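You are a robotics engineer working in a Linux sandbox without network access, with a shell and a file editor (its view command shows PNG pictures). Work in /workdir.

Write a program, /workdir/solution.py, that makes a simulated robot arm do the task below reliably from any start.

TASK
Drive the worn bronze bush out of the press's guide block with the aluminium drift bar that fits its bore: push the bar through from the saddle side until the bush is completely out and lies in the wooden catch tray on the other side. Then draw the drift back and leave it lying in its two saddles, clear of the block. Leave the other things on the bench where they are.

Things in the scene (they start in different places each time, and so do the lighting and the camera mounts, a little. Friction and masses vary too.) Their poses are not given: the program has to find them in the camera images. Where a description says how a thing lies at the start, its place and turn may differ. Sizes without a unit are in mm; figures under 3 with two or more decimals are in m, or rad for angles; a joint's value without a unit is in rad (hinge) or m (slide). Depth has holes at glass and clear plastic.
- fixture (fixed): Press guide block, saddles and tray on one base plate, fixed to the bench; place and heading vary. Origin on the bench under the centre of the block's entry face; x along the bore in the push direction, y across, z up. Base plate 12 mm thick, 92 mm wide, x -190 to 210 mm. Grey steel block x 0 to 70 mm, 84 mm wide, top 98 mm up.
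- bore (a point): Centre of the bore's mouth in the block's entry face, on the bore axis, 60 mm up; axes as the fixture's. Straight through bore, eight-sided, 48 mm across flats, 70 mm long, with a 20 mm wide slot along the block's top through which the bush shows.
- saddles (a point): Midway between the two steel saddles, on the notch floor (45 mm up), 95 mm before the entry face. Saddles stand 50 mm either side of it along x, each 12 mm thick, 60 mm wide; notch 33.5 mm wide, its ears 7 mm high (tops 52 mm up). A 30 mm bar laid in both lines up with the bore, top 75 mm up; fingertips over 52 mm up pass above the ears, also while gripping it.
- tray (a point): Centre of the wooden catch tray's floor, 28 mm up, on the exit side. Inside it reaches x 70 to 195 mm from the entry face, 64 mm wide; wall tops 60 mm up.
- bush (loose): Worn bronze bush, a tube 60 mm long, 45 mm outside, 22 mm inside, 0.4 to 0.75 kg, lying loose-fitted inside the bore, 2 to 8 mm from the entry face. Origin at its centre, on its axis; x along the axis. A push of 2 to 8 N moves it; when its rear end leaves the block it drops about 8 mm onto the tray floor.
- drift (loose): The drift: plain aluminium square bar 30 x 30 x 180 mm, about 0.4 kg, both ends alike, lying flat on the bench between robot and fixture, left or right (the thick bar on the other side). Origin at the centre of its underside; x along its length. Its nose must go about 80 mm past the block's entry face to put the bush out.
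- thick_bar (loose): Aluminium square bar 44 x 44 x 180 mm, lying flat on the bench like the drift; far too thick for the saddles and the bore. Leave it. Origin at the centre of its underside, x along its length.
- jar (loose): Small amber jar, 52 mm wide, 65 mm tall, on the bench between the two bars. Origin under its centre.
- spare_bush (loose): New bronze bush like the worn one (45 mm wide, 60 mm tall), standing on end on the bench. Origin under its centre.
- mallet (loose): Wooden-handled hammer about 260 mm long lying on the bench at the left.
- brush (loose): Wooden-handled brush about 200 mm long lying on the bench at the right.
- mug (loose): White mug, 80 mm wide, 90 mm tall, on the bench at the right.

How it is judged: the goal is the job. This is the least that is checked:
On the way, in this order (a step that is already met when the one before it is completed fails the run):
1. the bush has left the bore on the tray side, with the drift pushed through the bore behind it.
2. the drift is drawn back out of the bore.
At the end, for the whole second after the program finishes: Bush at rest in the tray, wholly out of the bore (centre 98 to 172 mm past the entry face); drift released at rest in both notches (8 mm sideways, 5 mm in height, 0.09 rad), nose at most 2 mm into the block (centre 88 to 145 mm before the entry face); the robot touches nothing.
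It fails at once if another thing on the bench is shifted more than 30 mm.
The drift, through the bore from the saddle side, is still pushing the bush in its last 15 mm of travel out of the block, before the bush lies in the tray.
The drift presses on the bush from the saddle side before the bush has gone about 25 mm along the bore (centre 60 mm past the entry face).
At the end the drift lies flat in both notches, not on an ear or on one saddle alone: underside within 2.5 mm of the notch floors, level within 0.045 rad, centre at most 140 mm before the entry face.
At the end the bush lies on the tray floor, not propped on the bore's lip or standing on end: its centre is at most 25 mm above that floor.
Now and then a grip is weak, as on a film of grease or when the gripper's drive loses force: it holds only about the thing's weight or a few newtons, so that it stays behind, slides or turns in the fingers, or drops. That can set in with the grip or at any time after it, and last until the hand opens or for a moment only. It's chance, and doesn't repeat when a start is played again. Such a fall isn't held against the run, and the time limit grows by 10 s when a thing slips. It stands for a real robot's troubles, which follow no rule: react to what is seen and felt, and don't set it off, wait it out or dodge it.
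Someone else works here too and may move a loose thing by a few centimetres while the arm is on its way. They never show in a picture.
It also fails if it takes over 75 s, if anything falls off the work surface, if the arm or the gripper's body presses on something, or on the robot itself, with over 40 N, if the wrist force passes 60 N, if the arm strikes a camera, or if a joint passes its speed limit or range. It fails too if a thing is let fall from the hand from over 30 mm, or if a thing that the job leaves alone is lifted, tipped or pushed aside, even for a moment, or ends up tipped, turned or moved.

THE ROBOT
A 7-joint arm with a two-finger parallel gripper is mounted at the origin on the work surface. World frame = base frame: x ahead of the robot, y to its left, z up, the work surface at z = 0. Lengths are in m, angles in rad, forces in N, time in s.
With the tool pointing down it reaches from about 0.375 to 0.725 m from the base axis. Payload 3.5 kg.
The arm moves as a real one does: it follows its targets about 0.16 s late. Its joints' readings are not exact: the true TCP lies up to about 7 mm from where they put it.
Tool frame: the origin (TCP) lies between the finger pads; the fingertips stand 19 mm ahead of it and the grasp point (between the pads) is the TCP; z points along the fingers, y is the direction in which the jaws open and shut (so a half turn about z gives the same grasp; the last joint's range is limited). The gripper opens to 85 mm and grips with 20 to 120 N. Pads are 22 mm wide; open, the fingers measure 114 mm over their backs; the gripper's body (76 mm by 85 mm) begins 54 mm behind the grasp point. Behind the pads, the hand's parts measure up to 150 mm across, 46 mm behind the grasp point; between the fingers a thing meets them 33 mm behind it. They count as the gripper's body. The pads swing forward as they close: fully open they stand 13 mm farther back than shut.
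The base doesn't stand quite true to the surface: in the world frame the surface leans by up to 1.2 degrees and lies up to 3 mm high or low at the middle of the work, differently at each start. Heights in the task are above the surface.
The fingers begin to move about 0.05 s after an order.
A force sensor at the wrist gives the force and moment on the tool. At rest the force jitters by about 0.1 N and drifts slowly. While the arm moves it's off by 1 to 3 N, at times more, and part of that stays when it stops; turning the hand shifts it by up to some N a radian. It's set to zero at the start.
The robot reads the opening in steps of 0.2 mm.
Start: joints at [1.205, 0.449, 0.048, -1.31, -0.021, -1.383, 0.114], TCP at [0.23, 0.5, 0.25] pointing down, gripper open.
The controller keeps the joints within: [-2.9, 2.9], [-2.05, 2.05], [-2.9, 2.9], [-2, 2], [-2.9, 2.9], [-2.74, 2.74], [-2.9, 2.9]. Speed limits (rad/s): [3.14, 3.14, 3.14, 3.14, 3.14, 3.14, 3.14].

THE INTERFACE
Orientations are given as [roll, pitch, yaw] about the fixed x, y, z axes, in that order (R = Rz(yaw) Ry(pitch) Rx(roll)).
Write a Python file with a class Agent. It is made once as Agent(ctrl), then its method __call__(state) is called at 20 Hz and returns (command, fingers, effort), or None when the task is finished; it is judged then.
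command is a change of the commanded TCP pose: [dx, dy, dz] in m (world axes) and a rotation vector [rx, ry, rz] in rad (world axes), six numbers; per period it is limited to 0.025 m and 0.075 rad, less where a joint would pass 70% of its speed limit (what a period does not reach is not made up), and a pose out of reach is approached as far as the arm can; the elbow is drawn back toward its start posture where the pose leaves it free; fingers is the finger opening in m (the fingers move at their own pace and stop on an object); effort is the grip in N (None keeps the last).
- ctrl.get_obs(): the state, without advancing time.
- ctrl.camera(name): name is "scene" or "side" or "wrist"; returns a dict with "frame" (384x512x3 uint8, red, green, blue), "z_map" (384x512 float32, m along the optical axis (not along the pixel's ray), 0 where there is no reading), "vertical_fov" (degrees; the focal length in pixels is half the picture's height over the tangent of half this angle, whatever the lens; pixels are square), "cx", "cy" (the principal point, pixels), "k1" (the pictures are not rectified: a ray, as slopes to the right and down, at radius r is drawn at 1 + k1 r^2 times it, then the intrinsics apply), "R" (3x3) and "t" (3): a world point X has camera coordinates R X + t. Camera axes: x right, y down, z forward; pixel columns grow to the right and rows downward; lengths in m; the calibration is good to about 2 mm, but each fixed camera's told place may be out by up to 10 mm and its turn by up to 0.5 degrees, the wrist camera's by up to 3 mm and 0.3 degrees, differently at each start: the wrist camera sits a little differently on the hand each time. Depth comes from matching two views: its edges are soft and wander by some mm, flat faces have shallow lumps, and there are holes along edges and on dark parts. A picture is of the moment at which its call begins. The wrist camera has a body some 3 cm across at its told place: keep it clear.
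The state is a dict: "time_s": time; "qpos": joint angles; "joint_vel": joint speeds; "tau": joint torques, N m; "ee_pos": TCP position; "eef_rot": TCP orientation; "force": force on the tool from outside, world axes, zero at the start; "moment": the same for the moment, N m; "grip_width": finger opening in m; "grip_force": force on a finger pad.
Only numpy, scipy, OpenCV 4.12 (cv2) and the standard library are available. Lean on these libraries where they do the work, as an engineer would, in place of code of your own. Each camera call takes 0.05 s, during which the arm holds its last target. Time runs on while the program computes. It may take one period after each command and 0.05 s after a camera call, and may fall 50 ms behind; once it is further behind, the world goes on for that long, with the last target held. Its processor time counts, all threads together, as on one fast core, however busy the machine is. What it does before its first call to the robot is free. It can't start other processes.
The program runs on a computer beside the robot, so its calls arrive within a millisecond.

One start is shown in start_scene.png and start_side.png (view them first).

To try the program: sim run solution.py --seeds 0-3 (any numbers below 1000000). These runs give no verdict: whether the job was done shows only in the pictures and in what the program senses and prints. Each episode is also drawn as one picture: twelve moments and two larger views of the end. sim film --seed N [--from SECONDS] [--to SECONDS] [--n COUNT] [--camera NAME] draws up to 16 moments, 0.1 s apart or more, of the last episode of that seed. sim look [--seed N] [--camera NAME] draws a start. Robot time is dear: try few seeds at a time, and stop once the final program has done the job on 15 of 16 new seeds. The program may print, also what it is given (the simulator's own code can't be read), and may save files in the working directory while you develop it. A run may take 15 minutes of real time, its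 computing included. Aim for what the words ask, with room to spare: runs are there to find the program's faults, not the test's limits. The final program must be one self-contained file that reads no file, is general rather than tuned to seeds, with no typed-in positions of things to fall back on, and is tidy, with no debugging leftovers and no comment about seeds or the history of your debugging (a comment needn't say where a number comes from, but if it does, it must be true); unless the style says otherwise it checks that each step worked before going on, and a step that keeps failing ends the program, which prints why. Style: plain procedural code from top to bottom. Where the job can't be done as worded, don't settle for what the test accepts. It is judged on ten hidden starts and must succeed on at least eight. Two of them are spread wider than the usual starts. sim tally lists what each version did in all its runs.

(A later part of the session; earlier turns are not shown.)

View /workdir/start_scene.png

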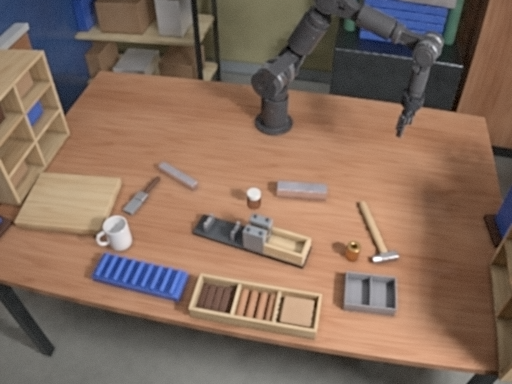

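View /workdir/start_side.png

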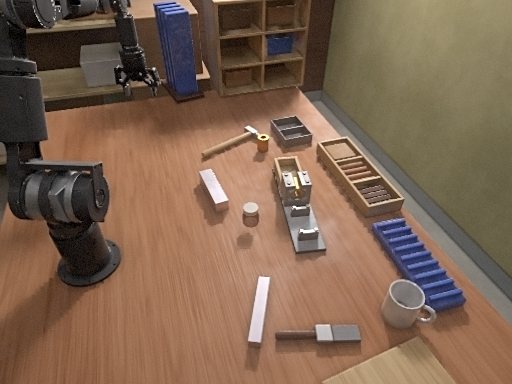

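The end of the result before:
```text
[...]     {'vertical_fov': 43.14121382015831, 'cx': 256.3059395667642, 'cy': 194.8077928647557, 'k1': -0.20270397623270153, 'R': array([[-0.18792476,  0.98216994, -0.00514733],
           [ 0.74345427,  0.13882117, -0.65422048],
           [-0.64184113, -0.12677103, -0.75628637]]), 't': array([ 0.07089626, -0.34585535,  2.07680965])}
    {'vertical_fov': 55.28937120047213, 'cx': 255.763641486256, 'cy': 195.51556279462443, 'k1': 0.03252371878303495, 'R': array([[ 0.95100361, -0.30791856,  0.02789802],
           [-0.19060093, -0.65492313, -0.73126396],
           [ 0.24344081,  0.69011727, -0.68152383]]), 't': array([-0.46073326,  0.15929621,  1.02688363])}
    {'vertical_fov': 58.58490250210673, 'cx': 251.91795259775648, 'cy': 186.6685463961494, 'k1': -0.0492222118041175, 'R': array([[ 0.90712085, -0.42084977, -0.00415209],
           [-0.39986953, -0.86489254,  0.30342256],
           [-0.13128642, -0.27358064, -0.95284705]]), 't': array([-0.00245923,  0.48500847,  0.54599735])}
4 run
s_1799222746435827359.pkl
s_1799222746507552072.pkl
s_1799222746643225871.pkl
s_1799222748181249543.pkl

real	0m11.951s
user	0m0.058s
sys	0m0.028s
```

```bash
cd /workdir; cat > u.py <<'E'
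import numpy as np, cv2, pickle, glob
from scipy.spatial.transform import Rotation as Rot
def rays(c):
    f=192/np.tan(np.radians(c['vertical_fov'])/2)
    u,v=np.meshgrid(np.arange(512),np.arange(384))
    x=(u-c['cx'])/f;y=(v-c['cy'])/f
    a,b=x.copy(),y.copy()
    for _ in range(10):
        s=1+c['k1']*(a*a+b*b);a=x/s;b=y/s
    return np.dstack([a,b,np.ones_like(a)])
def cloud(c):
    P=rays(c)*c['z_map'][...,None]
    return (P-c['t'])@c['R']
def hmap(P,ok,rgb,x0=.15,x1=.95,y0=-.55,y1=.55,r=.002):
    p=P[ok];c=rgb[ok]
    i=((p[:,0]-x0)/r).astype(int);j=((p[:,1]-y0)/r).astype(int)
    H,W=int((x1-x0)/r),int((y1-y0)/r)
    m=(i>=0)&(i<H)&(j>=0)&(j<W)&(p[:,2]<.15)
    o=np.argsort(p[m,2]);h=np.full((H,W),np.nan);im=np.zeros((H,W,3),np.uint8)
    h[i[m][o],j[m][o]]=p[m,2][o];im[i[m][o],j[m][o]]=c[m][o]
    return h,im
def col(h,lo=-.02,hi=.11):
    im=cv2.applyColorMap(np.uint8(np.clip((np.nan_to_num(h)-lo)/(hi-lo),0,1)*255),cv2.COLORMAP_TURBO);im[np.isnan(h)]=0;return im
E
python3 -c "
from u import *
fs=sorted(glob.glob('d/s_*'))
d=pickle.load(open(fs[0],'rb'))
out=[];o2=[]
for n in ('scene','side','wrist'):
    c=d[n];P=cloud(c);ok=c['z_map']>0
    print(n,-c['R'].T@c['t'])
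    out.append(np.vstack([c['frame'][...,::-1],col(np.where(ok,P[...,2],np.nan))]))
    h,im=hmap(P,ok,c['frame'],r=.004);o2.append(cv2.resize(col(h),(512,384),interpolation=0))
cv2.imwrite('m.png',np.vstack([np.hstack(out),np.hstack(o2)]))
for f in fs:
    d=pickle.load(open(f,'rb'));c=d['wrist'];R=Rot.from_euler('xyz',d['st']['eef_rot']).as_matrix()
    print(R.T@(-c['R'].T@c['t']-d['st']['ee_pos']), (c['R']@R).round(3).tolist())
"
```

View /workdir/m.png

```text
scene [1.60343264 0.24165917 1.3447621 ]
side [ 0.21853562 -0.74621168  0.82918679]
wrist [0.26785297 0.56781955 0.37307924]
[ 0.07832274  0.00608576 -0.12428917] [[-0.001, 1.0, -0.0], [-0.954, -0.001, -0.301], [-0.301, -0.0, 0.954]]
[ 0.0783329   0.00603568 -0.12428566] [[-0.001, 1.0, -0.0], [-0.954, -0.001, -0.301], [-0.301, -0.0, 0.954]]
[ 0.07831736  0.00609685 -0.12427164] [[-0.001, 1.0, -0.0], [-0.954, -0.001, -0.301], [-0.301, -0.0, 0.954]]
[ 0.07833658  0.00607424 -0.12429201] [[-0.001, 1.0, -0.0], [-0.954, -0.001, -0.301], [-0.301, -0.0, 0.954]]
```

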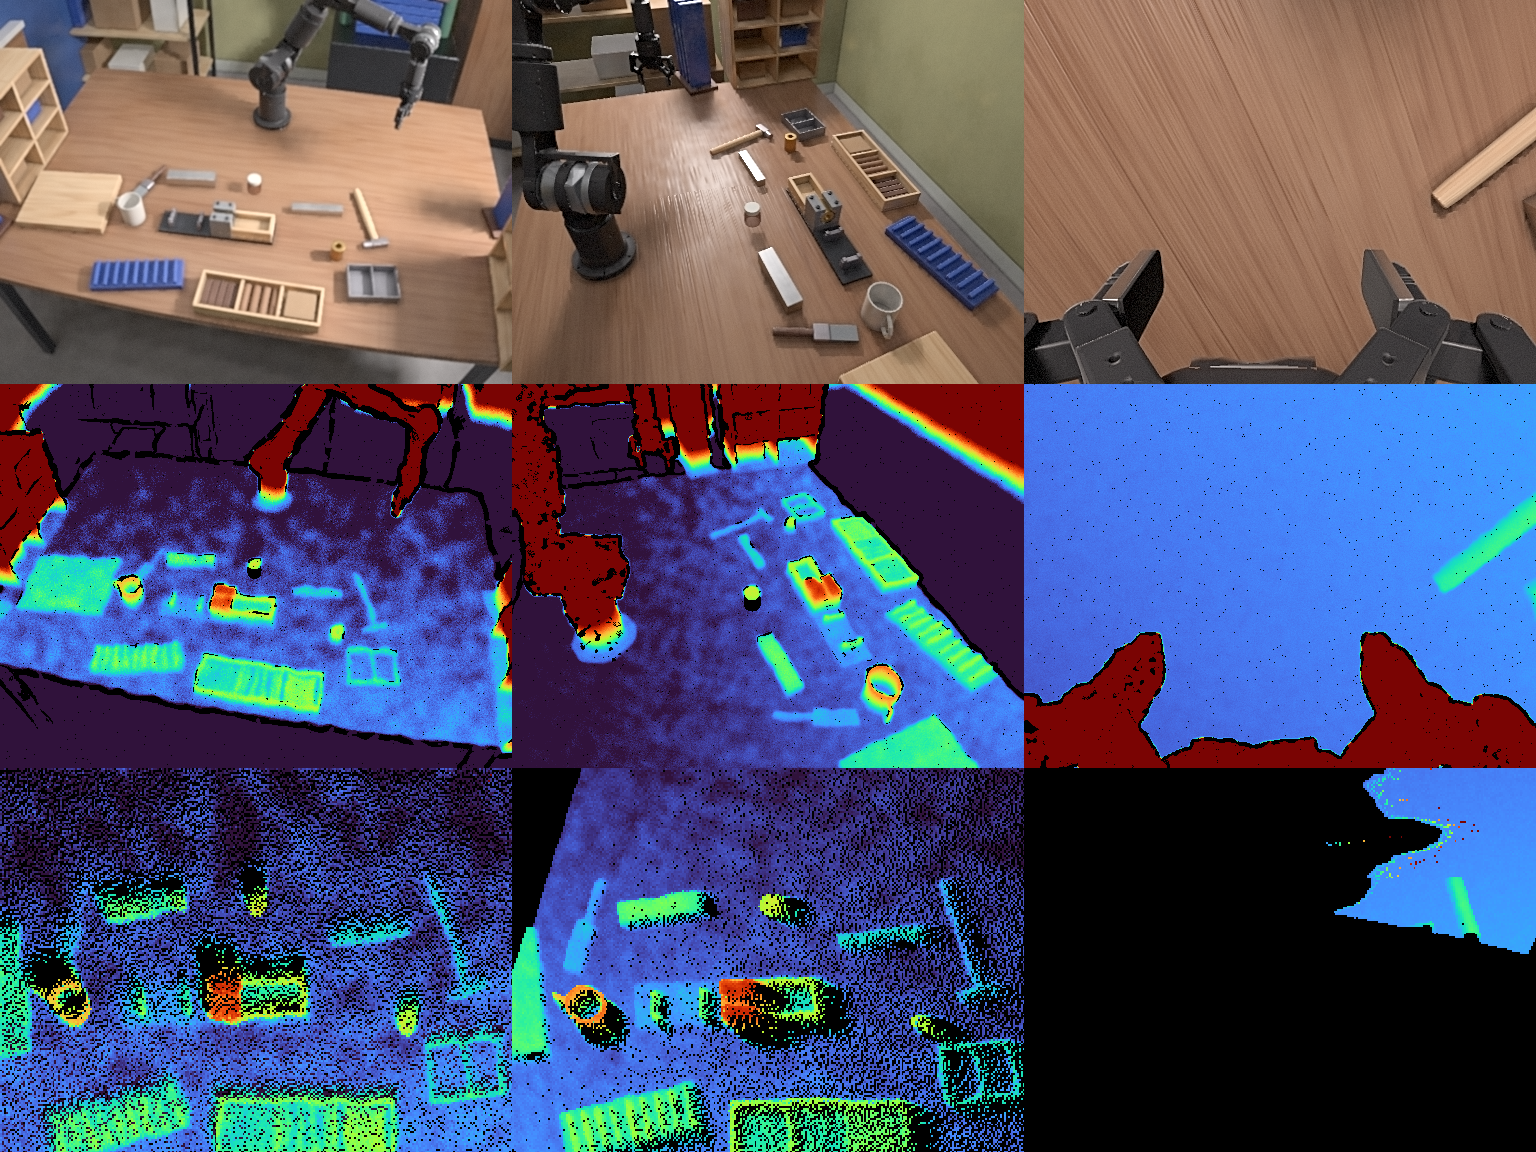

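```bash
cd /workdir; cat > p1.py <<'E'
import numpy as np, pickle, time
from scipy.spatial.transform import Rotation as Rot
def run(c):
    log=[];shots=[]
    st=c.get_obs(); P=st['ee_pos'].copy(); Y=st['eef_rot'][2]
    def go(p,y,T):
        nonlocal P,Y
        n=int(T*20);p=np.array(p);p0,y0=P.copy(),Y
        for i in range(1,n+1):
            s=i/n;s=s*s*(3-2*s)
            q=p0+(p-p0)*s;yy=y0+(y-y0)*s
            st=yield (np.r_[q-P,0,0,yy-Y],0.085,60)
            P,Y=q,yy;log.append((P,Y,st))
        for i in range(14):
            st=yield (np.zeros(6),0.085,60);log.append((P,Y,st))
        d=c.camera('wrist');d['st']=st;shots.append(d)
        print(round(st['time_s'],2),(st['ee_pos']-P).round(4),st['eef_rot'].round(3),st['qpos'].round(2),st['force'].round(1))
    yield (np.zeros(6),0.085,60)
    yield from go([.48,.2,.33],-np.pi/2,3)
    yield from go([.48,0,.33],-np.pi/2,1)
    yield from go([.48,-.2,.33],-np.pi/2,1)
    yield from go([.42,-.2,.14],-np.pi/2,1.2)
    yield from go([.62,-.06,.2],-np.pi/2,1.5)
    yield from go([.62,-.12,.15],-np.pi/2,1)
    yield from go([.45,.22,.15],-np.pi/2,2)
    pickle.dump((log,shots),open(f'/workdir/d/t_{time.time_ns()}.pkl','wb'))
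class Agent:
    def __init__(s,ctrl): s.g=run(ctrl);s.f=True
    def __call__(s,st):
        try:
            if s.f: s.f=False;return next(s.g)
            return s.g.send(st)
        except StopIteration: return None
E
time sim run p1.py --seeds 0-1; python3 -c "
from u import *
for k,f in enumerate(sorted(glob.glob('d/t_*'))):
    log,sh=pickle.load(open(f,'rb'))
    o=[np.vstack([c['frame'][...,::-1],col(np.where(c['z_map']>0,cloud(c)[...,2],np.nan))]) for c in sh]
    cv2.imwrite(f'm{k}.png',np.vstack([np.hstack(o[:3]),np.hstack(o[4:7])]))
"
```

View /workdir/m0.png

```text
seed 0: ran (17.3 s)
  peaks (forces smoothed over 0.04 s; joint_speed as a share of its limit): {'wrist_N': 1.28, 'joint_speed': 0.29}
  printed:
    3.75 [ 0.0019 -0.0007  0.0002] [ 3.141 -0.    -1.573] [ 0.65  0.43 -0.25 -1.16  0.1  -1.57  2.  ] [-0.3 -2.1 -0.6]
    5.5 [ 0.0021 -0.0003  0.0002] [ 3.142  0.    -1.572] [ 0.26  0.31 -0.2  -1.31  0.06 -1.53  1.63] [-0.3 -2.5 -0.3]
    7.25 [ 0.003  -0.0005 -0.0001] [ 3.141 -0.    -1.572] [-0.21  0.4  -0.13 -1.18  0.05 -1.56  1.25] [-0.1 -2.1 -0.5]
    9.2 [ 0.002  -0.001  -0.0002] [ 3.141e+00  1.000e-03 -1.574e+00] [-0.23  0.4  -0.13 -1.72  0.06 -1.02  1.2 ] [-0.2 -2.5 -0.1]
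    11.45 [ 0.0024 -0.001   0.0001] [-3.141  0.    -1.574] [-0.05  0.66  0.08 -1.11 -0.05 -1.38  1.59] [-0.5 -2.3 -0.6]
    13.2 [ 0.0021 -0.0004 -0.0001] [ 3.141 -0.    -1.573] [-0.15  0.71  0.08 -1.15 -0.06 -1.28  1.5 ] [ 0.2 -2.3  0.2]
    15.95 [ 0.0019 -0.0013  0.0006] [-3.141  0.    -1.574] [ 0.53  0.42  0.04 -1.64 -0.02 -1.08  2.15] [-0.1 -2.  -0.3]
seed 1: ran (17.3 s)
  peaks (forces smoothed over 0.04 s; joint_speed as a share of its limit): {'wrist_N': 1.27, 'joint_speed': 0.29}
  printed:
    3.75 [ 0.0033 -0.0001  0.0026] [ 3.141 -0.    -1.573] [ 0.65  0.43 -0.25 -1.15  0.1  -1.58  2.  ] [-0.9  1.7 -0.4]
    5.5 [0.0035 0.0014 0.0025] [ 3.142  0.    -1.57 ] [ 0.26  0.31 -0.2  -1.3   0.06 -1.54  1.64] [-1.4  1.8  0.3]
    7.25 [ 0.0041 -0.0005  0.0023] [ 3.141 -0.    -1.573] [-0.21  0.4  -0.13 -1.17  0.05 -1.57  1.25] [-1.4  1.3  0.1]
    9.2 [ 0.0034 -0.0004  0.0021] [ 3.141  0.    -1.574] [-0.23  0.4  -0.12 -1.72  0.06 -1.03  1.2 ] [-1.3  1.4  0.2]
    11.45 [ 0.0027 -0.0004  0.0025] [ 3.139 -0.    -1.574] [-0.06  0.66  0.08 -1.1  -0.05 -1.39  1.59] [-1.1  1.  -0.1]
    13.2 [ 0.0034 -0.0005  0.0023] [ 3.141 -0.    -1.573] [-0.15  0.71  0.09 -1.15 -0.06 -1.29  1.5 ] [-1.5  1.3  0.3]
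    15.95 [ 0.0033 -0.0007  0.003 ] [-3.141  0.    -1.574] [ 0.52  0.42  0.04 -1.63 -0.02 -1.09  2.15] [-1.6  1.2 -0.2]
seed 0 drawn, picture: /workdir/pics/film_6_0.png
seed 1 drawn, picture: /workdir/pics/film_6_1.png
2 run

real	0m35.800s
user	0m0.060s
sys	0m0.020s
```

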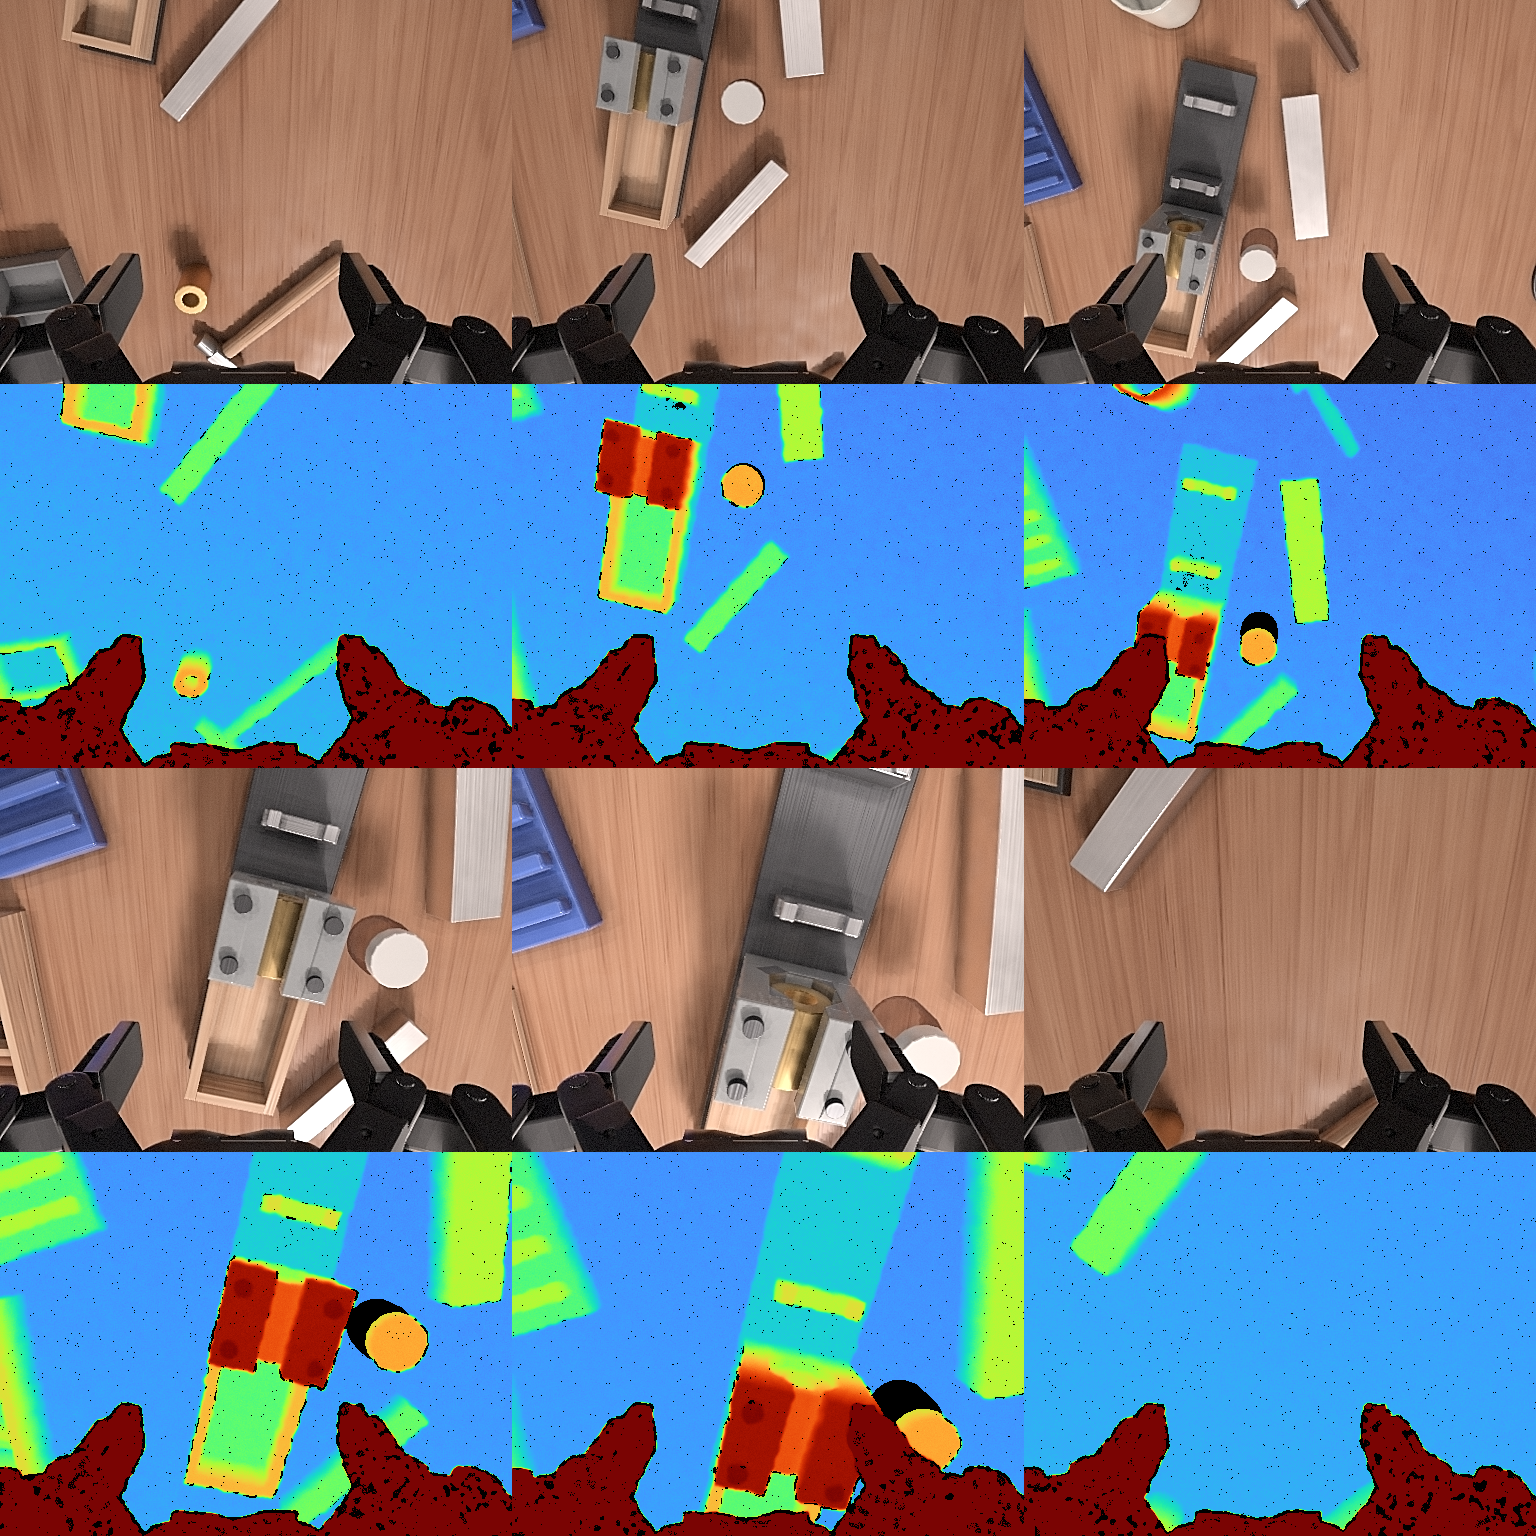

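```bash
cd /workdir; python3 -c "
from u import *
np.set_printoptions(suppress=True,precision=1,linewidth=150)
for k,f in enumerate(sorted(glob.glob('d/t_*'))):
    log,sh=pickle.load(open(f,'rb'))
    if k==0:
        c=sh[5];P=cloud(c);h=np.where(c['z_map']>0,P[...,2],np.nan)
        a=cv2.resize(c['frame'][100:200,240:380,::-1],None,fx=6,fy=6,interpolation=0)
        b=cv2.resize(col(h,.0,.075)[100:200,240:380],None,fx=6,fy=6,interpolation=0)
        e=cv2.Canny(cv2.resize(c['frame'][100:200,240:380],None,fx=6,fy=6,interpolation=cv2.INTER_CUBIC),20,40);b[e>0]=255
        cv2.imwrite('m.png',np.hstack([a,b]))
        for P,Y,st in log[74:150:2]: print(round(st['time_s'],2),P*1e3,(st['ee_pos']-P)*1e3,st['force'],st['moment']*100)
    for c in sh:
        P=cloud(c)[c['z_map']>.2];q=P[abs(P[:,2])<.02]
        for t in(.02,.008,.003,.002):
            A=np.c_[q[:,:2]-[.5,0],np.ones(len(q))];w=np.linalg.lstsq(A,q[:,2],rcond=None)[0];r=q[:,2]-A@w;q=q[abs(r)<t]
        print(w*1e3,r.std()*1e3)
"
```

View /workdir/m.png

View /workdir/m1.png

```text
3.85 [480.  198.6 330. ] [2.  0.5 0.2] [-0.3 -2.3 -0.2] [-7.6  1.  -3.3]
3.95 [480.  187.9 330. ] [ 2.  10.   0.1] [-0.4 -1.5 -0.3] [-3.6  3.  -3.2]
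4.05 [480.  168.8 330. ] [ 1.9 22.2 -0. ] [-0.1 -1.2 -0.3] [-0.8  0.5 -2.1]
4.15 [480.  143.7 330. ] [ 2.1 32.4  0.1] [ 0.  -1.9 -0.3] [-2.7  0.6 -0.5]
4.25 [480. 115. 330.] [ 2.2 40.6  0.1] [ 0.2 -2.1  0.3] [-2.7 -0.4 -2.9]
4.35 [480.  85. 330.] [ 2.4 44.4  0.2] [ 0.  -2.8 -1. ] [-6.3  1.8 -3.7]
4.45 [480.   56.3 330. ] [ 2.6 44.2  0.3] [ 0.4 -1.9 -0.8] [-8.9 -1.6 -2.5]
4.55 [480.   31.2 330. ] [ 2.7 40.4  0.3] [ 0.6 -1.6 -0.8] [-7.9  0.4 -2.5]
4.65 [480.   12.2 330. ] [ 2.7 32.5  0.3] [ 0.4 -2.5 -0.5] [-9.   1.7 -0.6]
4.75 [480.    1.5 330. ] [ 2.5 19.4  0.4] [-0.3 -4.1  0.2] [-16.    0.3  -1.6]
4.85 [480.   0. 330.] [2.  5.4 0.4] [ 0.  -4.  -0.4] [-15.5   0.6  -0.9]
4.95 [480.   0. 330.] [ 1.9 -0.5  0.4] [-0.  -2.4 -0.4] [-10.    0.9  -2.4]
5.05 [480.   0. 330.] [ 2.  -1.4  0.3] [-0.3 -2.3 -0.3] [-6.4  1.  -1.3]
5.15 [480.   0. 330.] [ 2.  -0.9  0.2] [-0.6 -2.5 -0.5] [-8.1  0.7 -3. ]
5.25 [480.   0. 330.] [2.1 0.4 0.2] [-0.4 -3.1 -0. ] [-9.   1.2 -2.3]
5.35 [480.   0. 330.] [2.1 0.6 0.1] [-0.1 -2.2  0.1] [-7.3  1.5 -2.6]
5.45 [480.   0. 330.] [ 2.1 -0.1  0.2] [-0.2 -2.4 -0. ] [-7.3  1.4 -2.3]
5.6 [480.   -1.5 330. ] [2.1 0.7 0.2] [-0.3 -2.5 -0.2] [-7.8  0.6 -1.4]
5.7 [480.  -12.2 330. ] [ 2.1 10.2  0.1] [-0.2 -1.9 -0.2] [-4.8 -0.  -2.9]
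5.8 [480.  -31.2 330. ] [ 2.1 22.3  0.1] [ 0.1 -1.3 -0.2] [-1.4  1.2 -2. ]
5.9 [480.  -56.3 330. ] [ 1.7 32.6  0.1] [-0.2 -2.8  0.5] [-2.2  1.  -2. ]
6.0 [480.  -85.1 330. ] [ 1.3 40.3  0.4] [ 0.7 -0.9  0.2] [-1.8  1.7 -1.7]
6.1 [ 480. -115.  330.] [ 1.5 44.   0.6] [ 0.2 -1.3  0.3] [-5.3  1.7 -1.6]
6.2 [ 480.  -143.7  330. ] [ 1.6 44.   0.7] [-0.  -2.3  0.2] [-7.  -1.5  0.2]
6.3 [ 480.  -168.8  330. ] [ 1.5 40.2  0.7] [-0.9 -3.  -0. ] [-6.7 -0.7 -1.6]
6.4 [ 480.  -187.8  330. ] [ 0.8 31.6  0.8] [-0.3 -2.5 -0.5] [-9.9  1.  -2.5]
6.5 [ 480.  -198.6  330. ] [-0.1 18.1  0.8] [-1.1 -3.5 -0.4] [-13.8   3.1  -2.2]
6.6 [ 480. -200.  330.] [0.2 5.1 0.7] [-0.3 -3.7 -0.1] [-14.8   1.   -2.8]
6.7 [ 480. -200.  330.] [ 0.6 -0.3  0.5] [ 0.4 -2.3 -0.1] [-8.7  1.4 -1.7]
6.8 [ 480. -200.  330.] [ 1.3 -1.3  0.5] [-0.4 -2.1 -0.2] [-8.   2.3 -1.9]
6.9 [ 480. -200.  330.] [ 2.  -0.9  0.2] [-0.5 -2.2  0.4] [-6.7  1.  -3.2]
7.0 [ 480. -200.  330.] [ 3.1  0.3 -0.2] [-0.4 -2.1 -0.2] [-8.   3.  -1.7]
7.1 [ 480. -200.  330.] [ 3.7  0.4 -0.3] [-0.1 -2.1 -0.1] [-7.4  0.4 -2.9]
7.2 [ 480. -200.  330.] [ 3.3 -0.3 -0.1] [-0.1 -1.9 -0.2] [-6.6  1.  -1.9]
7.35 [ 479.7 -200.   329. ] [ 2.8 -0.8  1. ] [ 0.2 -2.1 -0. ] [-7.6 -0.  -2. ]
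7.45 [ 477.4 -200.   321.8] [ 4.2 -0.8  7.4] [ 0.1 -2.3  0. ] [-8.3 -0.4 -2.3]
7.55 [ 473.3 -200.   308.7] [ 7.  -1.1 15.8] [ 0.5 -1.9  0.4] [-6.9 -1.2 -1.6]
7.65 [ 467.7 -200.   290.9] [ 9.5 -1.  23.5] [-0.3 -2.7  0.4] [-9.3  0.1 -1.6]
[ 4.1 11.8  5.4] 0.9203226554668197
[ 3.7 11.6  5.2] 0.9196577244903449
[ 3.5 10.9  5.5] 0.9366578714426238
[ 7.8 11.7  7.2] 0.8551374589300643
[3.2 8.5 6.1] 0.8108702955002399
[1.5 6.3 6.3] 0.8301775253027307
[4.7 9.9 6.5] 0.7112071619940984
[-15.    0.1   2.6] 0.9667987270965304
[-15.5   0.1   2.5] 0.9368242325318867
[-15.9  -0.7   2.8] 0.9328226065163272
[-16.   -0.6   3.3] 0.7154250729261574
[-16.   -3.2   3.7] 0.7894285378271466
[-16.3  -3.3   3.8] 0.7405038328716059
[-14.6  -1.6   3.5] 0.743423768631151
```

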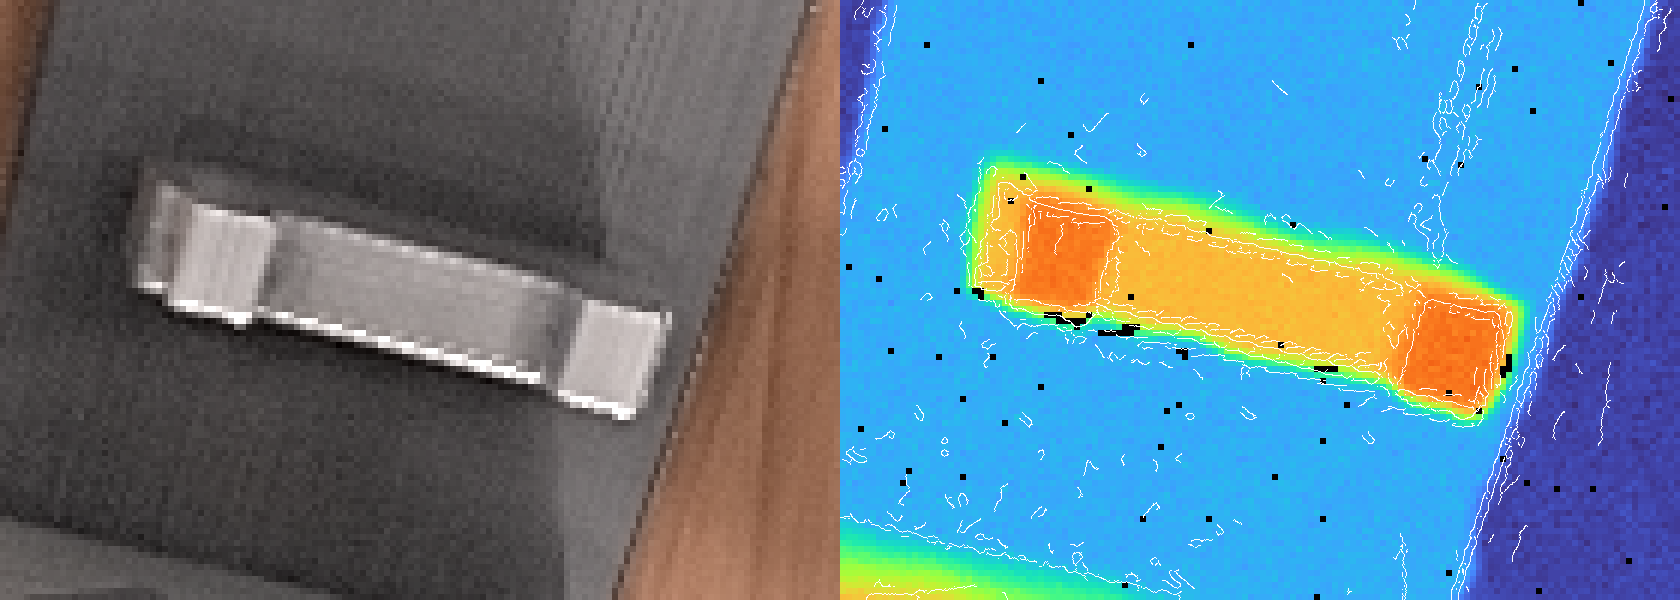

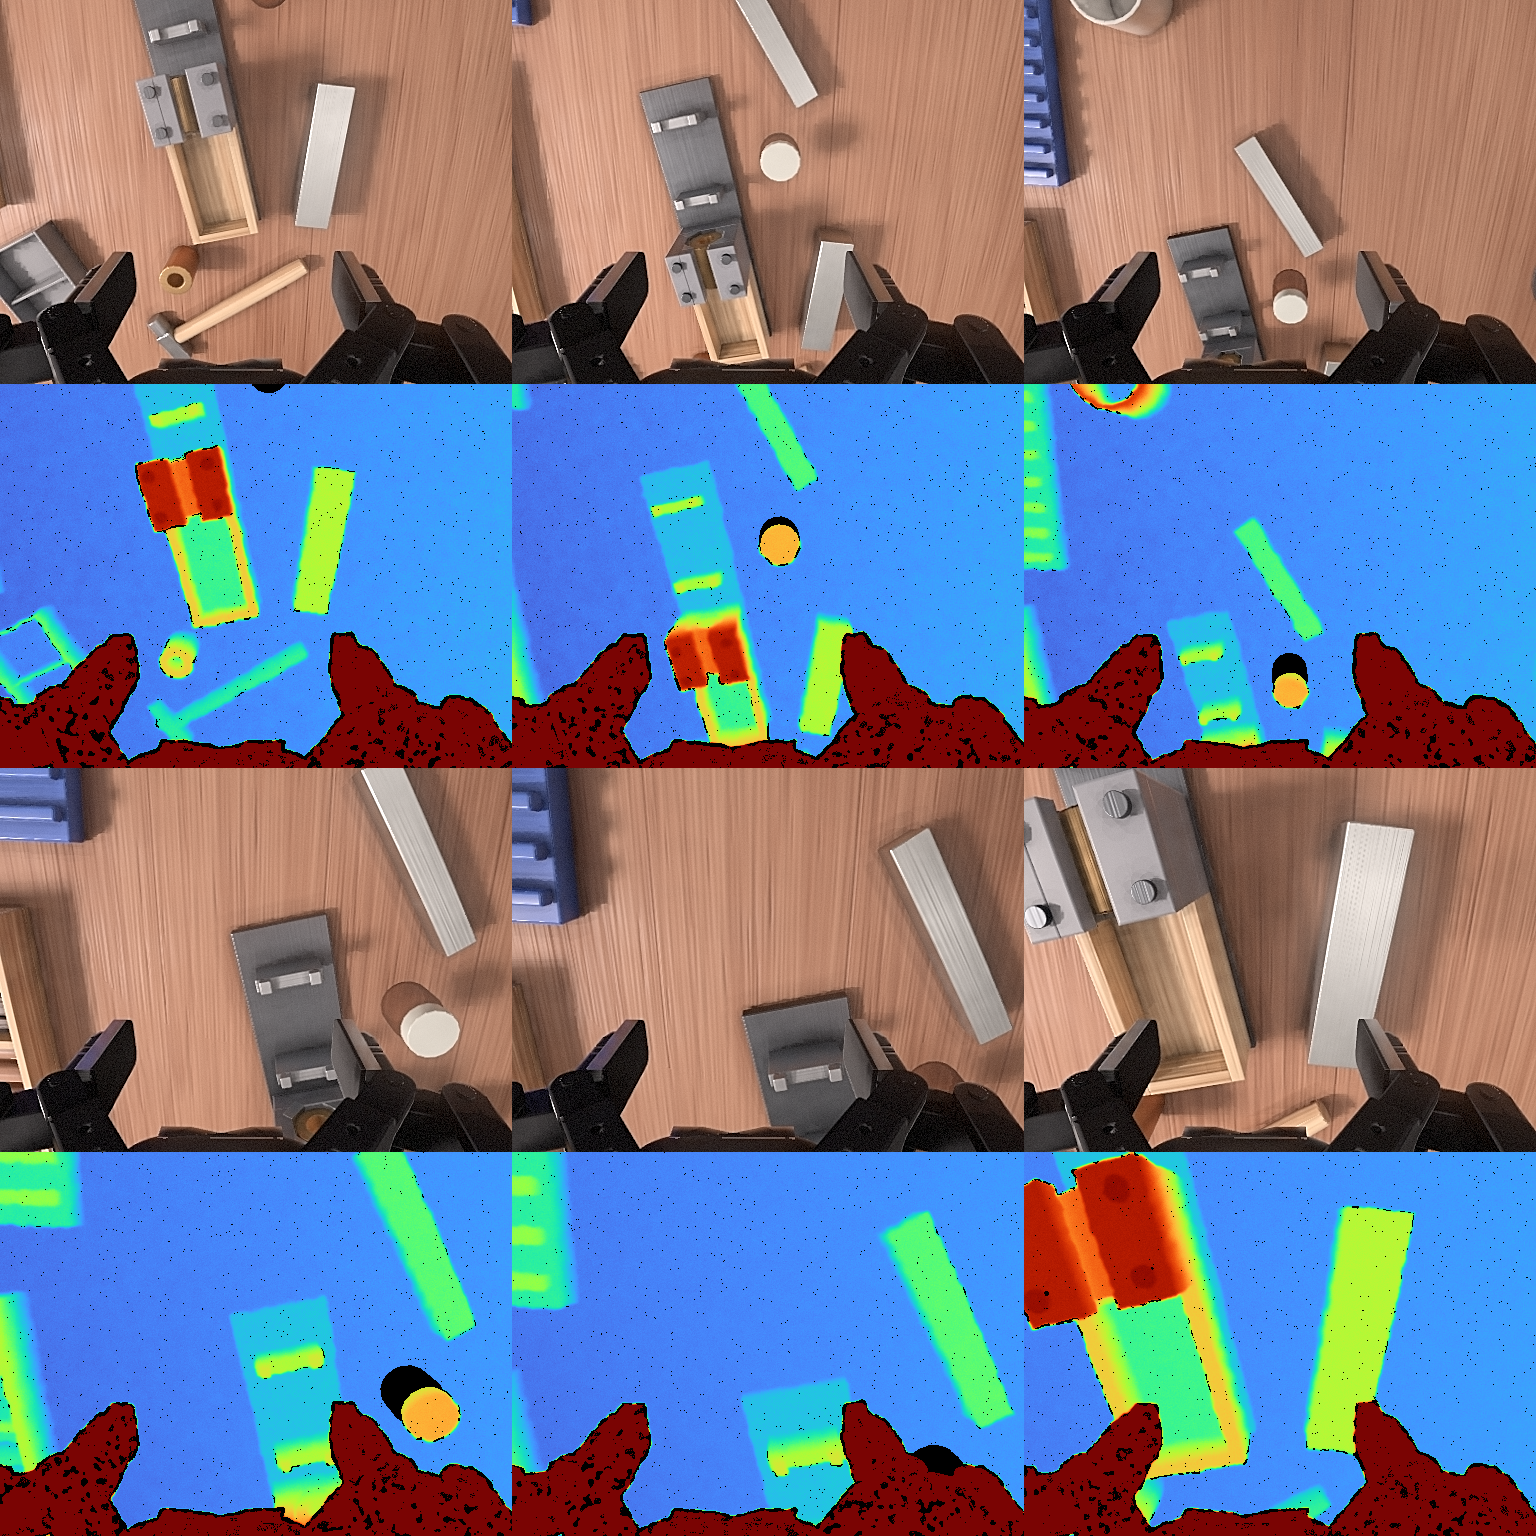

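```bash
cd /workdir; cat > part1.py <<'E'
"""Drive the worn bush out of the guide block with the drift, then park the drift in its saddles.

Poses are 4x4 matrices in the world frame. The fixture's and the drift's frames are those of the
task. The hand frame is the tool frame turned so that z is up and x points away from the wrist
camera: the camera trails the fingers and so always sees the rear end of a held drift.
"""
from types import SimpleNamespace

import cv2
import numpy as np
from scipy.optimize import least_squares
from scipy.spatial.transform import Rotation

PERIOD = 0.05
TOOL_TO_HAND = np.diag([-1.0, 1.0, -1.0])

BAR_LENGTH = 0.180
BAR_SIDE = 0.030
NOTCH_Z = 0.045
FINGERTIP = 0.019

# Solids of the fixture as (x0, x1, y0, y1, z0, z1).
FIXTURE = 1e-3 * np.array([
    (-190, 210, -46, 46, -20, 12),                                # base plate
    (-151, -139, -30, 30, 0, 45), (-51, -39, -30, 30, 0, 45),     # saddles
    (-151, -139, 18, 28, 0, 52), (-151, -139, -28, -18, 0, 52),   # ears
    (-51, -39, 18, 28, 0, 52), (-51, -39, -28, -18, 0, 52),
    (0, 70, 10, 42, 0, 98), (0, 70, -42, -10, 0, 98),             # block, either side of the slot
    (70, 200, -38, 38, 0, 28),                                    # tray floor
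    (70, 203, 32, 40, 0, 60), (70, 203, -40, -32, 0, 60), (195, 203, -40, 40, 0, 60),
])
BENCH = np.array([(-1.0, 1.0, -1.0, 1.0, -1.0, 0.0)])
WORK_AREA = (0.2, 0.9, -0.55, 0.55)


# ---------------------------------------------------------------- geometry

def pose(x=0.0, y=0.0, z=0.0, roll=0.0, pitch=0.0, yaw=0.0):
    frame = np.eye(4)
    frame[:3, :3] = Rotation.from_euler("xyz", [roll, pitch, yaw]).as_matrix()
    frame[:3, 3] = x, y, z
    return frame


def coords(frame):
    """x, y, z, roll, pitch, yaw of a pose."""
    return np.r_[frame[:3, 3], Rotation.from_matrix(frame[:3, :3]).as_euler("xyz")]


def relative(frame, other):
    return coords(np.linalg.inv(frame) @ other)


def local(frame, points):
    return (points - frame[:3, 3]) @ frame[:3, :3]


def inside(points, x0, x1, y0, y1, z0, z1):
    x, y, z = points[..., 0], points[..., 1], points[..., 2]
    return (x > x0) & (x < x1) & (y > y0) & (y < y1) & (z > z0) & (z < z1)


def thin(points, count):
    return points[np.linspace(0, len(points) - 1, min(count, len(points))).astype(int)]


def box_distance(points, boxes):
    """Signed distance from each point to the nearest of the boxes."""
    gaps = [np.maximum(boxes[:, 2 * k, None] - points[:, k], points[:, k] - boxes[:, 2 * k + 1, None])
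            for k in range(3)]
    outer = np.sqrt(sum(np.maximum(gap, 0.0) ** 2 for gap in gaps))
    inner = np.minimum(np.maximum(np.maximum(gaps[0], gaps[1]), gaps[2]), 0.0)
    return (outer + inner).min(axis=0)


def fit_plane(points, tolerance):
    """Pose, above the origin, of the roughly level plane that holds most of the points."""
    points = thin(points, 2000)
    design = np.c_[points[:, :2], np.ones(len(points))]
    triples = np.random.default_rng(0).integers(len(points), size=(80, 3))
    planes = (np.linalg.pinv(design[triples]) @ points[triples, 2, None])[..., 0]
    support = (np.abs(planes @ design.T - points[:, 2]) < tolerance).sum(axis=1)
    plane = planes[np.argmax(support * (np.hypot(planes[:, 0], planes[:, 1]) < 1.2))]
    for _ in range(3):
        near = np.abs(design @ plane - points[:, 2]) < tolerance
        plane = np.linalg.lstsq(design[near], points[near, 2], rcond=None)[0]
    pitch = -np.arctan(plane[0])
    return pose(z=plane[2], roll=np.arctan(plane[1] * np.cos(pitch)), pitch=pitch)


# ---------------------------------------------------------------- perception

def pixel_rays(shot):
    rows, cols = shot["z_map"].shape
    focal = rows / 2 / np.tan(np.radians(shot["vertical_fov"]) / 2)
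    matrix = np.array([[focal, 0, shot["cx"]], [0, focal, shot["cy"]], [0, 0, 1]])
    pixels = np.dstack(np.meshgrid(np.arange(cols), np.arange(rows))).astype(np.float32)
    slopes = cv2.undistortPoints(pixels.reshape(-1, 1, 2), matrix, np.array([shot["k1"], 0, 0, 0]))
    return np.dstack([slopes.reshape(rows, cols, 2), np.ones((rows, cols))])


def point_cloud(shot, rays, hand):
    """World points of a wrist picture, without the hand's own parts."""
    points = (rays * shot["z_map"][..., None] - shot["t"]) @ shot["R"]
    near = local(hand, points)
    seen = shot["z_map"] > 0
    own = inside(near, -0.02, 0.02, -0.09, 0.09, -0.024, 0.2) | inside(near, -0.05, 0.05, -0.09, 0.09, 0.025, 0.2)
    own = cv2.dilate((own & seen).astype(np.uint8), np.ones((7, 7), np.uint8)) > 0
    return points[seen & ~own]


def height_map(points, cell):
    """Greatest height in each cell of the work area (rows along x), NaN where nothing was seen."""
    x0, x1, y0, y1 = WORK_AREA
    points = points[inside(points, x0, x1, y0, y1, -0.02, 0.2)]
    heights = np.full((int((x1 - x0) / cell) + 1, int((y1 - y0) / cell) + 1), -1.0)
    cells = ((points[:, :2] - (x0, y0)) / cell).astype(int)
    np.maximum.at(heights, (cells[:, 0], cells[:, 1]), points[:, 2])
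    heights = heights.astype(np.float32)
    heights = np.where(heights < -0.5, cv2.medianBlur(heights, 3), heights)
    return np.where(heights < -0.5, np.nan, heights)


def cell_centres(cells, cell):
    return (np.asarray(cells) + 0.5) * cell + (WORK_AREA[0], WORK_AREA[2])


def find_fixture(points, bench):
    """Rough fixture pose, by matching its height profile at every place and heading."""
    cell, half = 0.006, 38
    heights = height_map(local(bench, points), cell)
    seen = np.isfinite(heights).astype(np.float32)
    heights, seen = (np.pad(np.nan_to_num(image), half) for image in (heights, seen))
    grid = np.stack(np.mgrid[-half:half + 1, -half:half + 1, 0:1], axis=-1)[:, :, 0] * cell
    best_gain, best = 0.0, None
    for yaw in np.radians(np.arange(0, 360, 6)):
        spots = local(pose(z=-0.001, yaw=yaw), grid)
        model = np.max([inside(spots, *box[:4], 0, 1) * box[5] for box in FIXTURE], axis=0).astype(np.float32)
        outline = inside(spots, -0.2, 0.22, -0.056, 0.056, 0, 1).astype(np.float32)
        error = (cv2.matchTemplate(heights ** 2, outline, cv2.TM_CCORR)
                 - 2 * cv2.matchTemplate(heights, model, cv2.TM_CCORR)
                 + cv2.matchTemplate(seen, model ** 2, cv2.TM_CCORR))
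        gain = (cv2.matchTemplate(seen, model ** 2, cv2.TM_CCORR) - 2 * error) / np.sum(model ** 2)
        if gain.max() > best_gain:
            x, y = cell_centres(np.unravel_index(gain.argmax(), gain.shape), cell)
            best_gain, best = gain.max(), bench @ pose(x, y, yaw=yaw)
    return best


def fit_fixture(points, guess, free=6):
    """Fit the fixture's solids to the points, varying the first `free` of the pose's coordinates."""
    solids = np.vstack([FIXTURE, BENCH])
    near = local(guess, points)
    near = near[inside(near, -0.205, 0.22, -0.06, 0.06, -0.01, 0.101)
                & ~inside(near, -0.3, 0.19, -0.022, 0.022, 0.056, 0.2)
                & ~inside(near, -0.004, 0.19, -0.026, 0.026, 0.032, 0.2)]
    on_wall = np.abs(near[:, 2, None] - np.unique(solids[:, 5])).min(axis=1) > 0.003
    near = np.vstack([thin(near[on_wall], 1500), thin(near[~on_wall], 1000)])
    fit = least_squares(lambda change: box_distance(local(pose(*change), near), solids), np.zeros(free),
                        loss="cauchy", f_scale=0.0015, x_scale=np.r_[1, 1, 1, 10, 10, 10][:free] * 0.01,
                        ftol=1e-4, max_nfev=20)
    return guess @ pose(*fit.x), np.mean(np.abs(fit.fun) < 0.003)


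def fit_bar(points, guess, window):
    """Pose of a drift-sized top face in a window of the guessed frame, and the length seen of it.

    The pose is anchored at the face's rear end. Returns (None, 0) if no such face is there.
    """
    near = local(guess, points)
    near = near[inside(near, *window)]
    spine = near[np.abs(near[:, 1]) < 0.011]
    if len(spine) < 150:
        return None, 0.0
    face = fit_plane(spine, 0.002)
    top = local(face, near)
    top = top[np.abs(top[:, 2]) < 0.003]
    slices = np.floor(top[:, 0] / 0.005)
    rows = []
    for index in np.unique(slices):
        part = top[slices == index]
        low, high = np.percentile(part[:, 1], [2, 98])
        if len(part) > 15 and abs(high - low - BAR_SIDE) < 0.006:
            rows.append(((index + 0.5) * 0.005, (low + high) / 2))
    if len(rows) < 3:
        return None, 0.0
    along, middle = np.array(rows).T
    slope, offset = least_squares(lambda line: line[0] * along + line[1] - middle, [0.0, np.median(middle)],
                                  loss="soft_l1", f_scale=0.0005).x
    axis = pose(y=offset, yaw=np.arctan(slope))
    top = local(axis, top)
    top = top[inside(top, along[0] - 0.012, along[-1] + 0.012, -0.01, 0.01, -1, 1)]
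    rear, front = np.percentile(top[:, 0], [0.3, 99.7])
    return guess @ face @ axis @ pose(x=rear + BAR_LENGTH / 2, z=-BAR_SIDE), front - rear


def find_drift(points, bench, fixture):
    """Pose of the drift wherever it lies in full view, or None."""
    cell = 0.003
    heights = height_map(local(bench, points), cell)
    slope = np.hypot(*np.gradient(cv2.medianBlur(np.nan_to_num(heights), 3), cell))
    cells = np.argwhere((heights > 0.02) & (slope < 0.9))
    spots = np.c_[cell_centres(cells, cell), heights[tuple(cells.T)]]
    loose = box_distance(local(np.linalg.inv(bench) @ fixture, spots), FIXTURE) > 0.005
    mask = np.zeros(heights.shape, np.uint8)
    mask[tuple(cells[loose].T)] = 1
    count, labels = cv2.connectedComponents(mask, connectivity=4)
    labels = labels[tuple(cells.T)]
    best_error, best = 0.015, None
    for label in range(1, count):
        patch = spots[labels == label]
        if not 150 < len(patch) < 900:
            continue
        centre = patch.mean(axis=0)
        axis = np.linalg.svd(patch - centre, full_matrices=False)[2][0]
        guess = bench @ pose(*centre, pitch=-np.arcsin(axis[2]), yaw=np.arctan2(axis[1], axis[0]))
        bar, length = fit_bar(points, guess, (-0.13, 0.13, -0.027, 0.027, -0.012, 0.012))
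        if abs(length - BAR_LENGTH) < best_error:
            best_error, best = abs(length - BAR_LENGTH), bar
    return best
E
cat > t1.py <<'E'
from part1 import *
import pickle,glob,time,u
np.set_printoptions(suppress=True,precision=1,linewidth=150)
def hand(st):
    h=pose(*st['ee_pos'],*st['eef_rot']);h[:3,:3]=h[:3,:3]@TOOL_TO_HAND;return h
def draw(c,T,boxes,im,s=2):
    f=192/np.tan(np.radians(c['vertical_fov'])/2)
    for b in boxes:
        q=np.array([[b[0],b[2]],[b[1],b[2]],[b[1],b[3]],[b[0],b[3]],[b[0],b[2]]]);q=np.vstack([np.linspace(q[i],q[i+1],12) for i in range(4)])
        p=np.c_[q,np.full(len(q),b[5])]@T[:3,:3].T+T[:3,3];p=p@c['R'].T+c['t'];x=p[:,:2]/p[:,2:]
        ok=(np.abs(x)<1.2).all(1)&(p[:,2]>0);x=x[ok]
        x=x*(1+c['k1']*(x*x).sum(1))[:,None]*f+[c['cx'],c['cy']]
        if len(x):cv2.polylines(im,[np.int32(((x+.5)*s-.5)*16)],False,(0,255,0),1,cv2.LINE_AA,4)
BAR=[(-.09,.09,-.015,.015,0,.03)]
if __name__=='__main__':
  ims=[]
  for f in sorted(glob.glob('d/t_*')):
    log,sh=pickle.load(open(f,'rb'))
    t=time.process_time();rays=pixel_rays(sh[0]);print('rays',time.process_time()-t)
    t=time.process_time();P=[point_cloud(c,rays,hand(c['st'])) for c in sh];print('cloud',(time.process_time()-t)/7)
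    A=np.vstack(P[:3]);b=fit_plane(A,.003);print(coords(b)*1e3)
    t=time.process_time();F=find_fixture(A,b);print(time.process_time()-t,coords(F)*1e3)
    t=time.process_time();F,q=fit_fixture(A,F);print(time.process_time()-t,coords(F)*1e3,q)
    t=time.process_time();D=find_drift(A,b,F);print('drift',time.process_time()-t,coords(D)*1e3)
    for i in range(7):
        t=time.process_time()
        try: G,q=fit_fixture(P[i],F)
        except Exception as e: print(e);continue
        t=time.process_time()-t
        E=find_drift(P[i],b,F)
        print(i,round(t,2),relative(F@pose(-.095),G@pose(-.095))*1e3,round(q,2),None if E is None else relative(D,E)*1e3)
        if i in(2,4,5):
            im=cv2.resize(sh[i]['frame'][...,::-1],None,fx=2,fy=2,interpolation=cv2.INTER_CUBIC);draw(sh[i],G,FIXTURE,im);draw(sh[i],D,BAR,im);ims.append(im[:,200:900])
  cv2.imwrite('m.png',np.vstack([np.hstack(ims[:3]),np.hstack(ims[3:6])]))
E
OMP_NUM_THREADS=1 python3 t1.py
```

View /workdir/m.png

```text
rays 0.03639066600000007
cloud 0.025856417285714275
[ 0.   0.   3.7 11.4 -3.4  0. ]
0.3278537049999999 [ 845.  -325.     2.9   -6.8   -9.8 1885. ]
0.06026839600000011 [ 842.4 -326.8    4.5  -27.9   -2.9 1861.7] 0.7752
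drift 0.2766077119999999 [518.3  95.5   6.6   2.1 -11.5 846.7]
0 0.01 [ 0. -0. -0. -0.  0.  0.] nan None
1 0.05 [  -3.    46.2    5.3    5.2   17.6 -157.6] 0.8 [-1.2 -0.4 -0.1  0.7  1.8  6.9]
2 0.05 [ 0.2  0.8  0.5 -4.9  1.  -5.8] 0.79 None
3 0.01 [ 0. -0. -0. -0.  0.  0.] nan None
4 0.08 [ -0.    7.7   3.7  11.8   9.5 -21.1] 0.72 [-0.6 -0.1  0.3 -2.6  1.6 -7.7]
5 0.08 [ -2.    5.9   1.8   9.1   2.2 -15.8] 0.74 None
6 0.01 [ 0. -0. -0. -0.  0.  0.] nan None
rays 0.025383632000000045
cloud 0.023667843428571405
[ 0.   0.  10.5 -0.7 15.5  0. ]
0.2783532540000002 [ 790.9 -361.    -1.5   15.3    2.3 1466.1]
0.11266788999999999 [ 801.6 -358.2    0.5  -19.3    7.  1529.7] 0.6804
drift 0.20333837100000007 [  472.7  -130.5     3.2   -13.8     8.4 -1032.1]
0 0.01 [0. 0. 0. 0. 0. 0.] nan None
1 0.03 [ 3.9 -8.8  0.7 -7.8  1.1 26.5] 0.87 None
2 0.04 [-1.4 -1.  -1.9 20.2 -5.2  7.3] 0.66 [-0.3  0.5  0.2 -0.9  2.6 -4.2]
3 0.01 [0. 0. 0. 0. 0. 0.] nan [ 0.4  0.4  0.7  3.  -2.4  4.7]
4 0.12 [  1.2   0.4  -3.9  24.5 -17.7  -9.9] 0.74 [-0.9  0.6  1.4 -5.7 -4.   5.2]
5 0.07 [  3.3   6.5  -1.7 -29.  -17.7 -23.1] 0.73 [-0.8  1.1  1.6  1.6 -2.8  3.7]
numpy/_core/fromnumeric.py:3860: RuntimeWarning: Mean of empty slice.
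  return _methods._mean(a, axis=axis, dtype=dtype,
numpy/_core/_methods.py:144: RuntimeWarning: invalid value encountered in scalar divide
  ret = ret.dtype.type(ret / rcount)
Traceback (most recent call last):
  File "/workdir/t1.py", line 30, in <module>
    E=find_drift(P[i],b,F)
  File "/workdir/part1.py", line 217, in find_drift
    bar, length = fit_bar(points, guess, (-0.13, 0.13, -0.027, 0.027, -0.012, 0.012))
                  ~~~~~~~^^^^^^^^^^^^^^^^^^^^^^^^^^^^^^^^^^^^^^^^^^^^^^^^^^^^^^^^^^^^
  File "/workdir/part1.py", line 193, in fit_bar
    rear, front = np.percentile(top[:, 0], [0.3, 99.7])
                  ~~~~~~~~~~~~~^^^^^^^^^^^^^^^^^^^^^^^^
IndexError: index -1 is out of bounds for axis 0 with size 0
```

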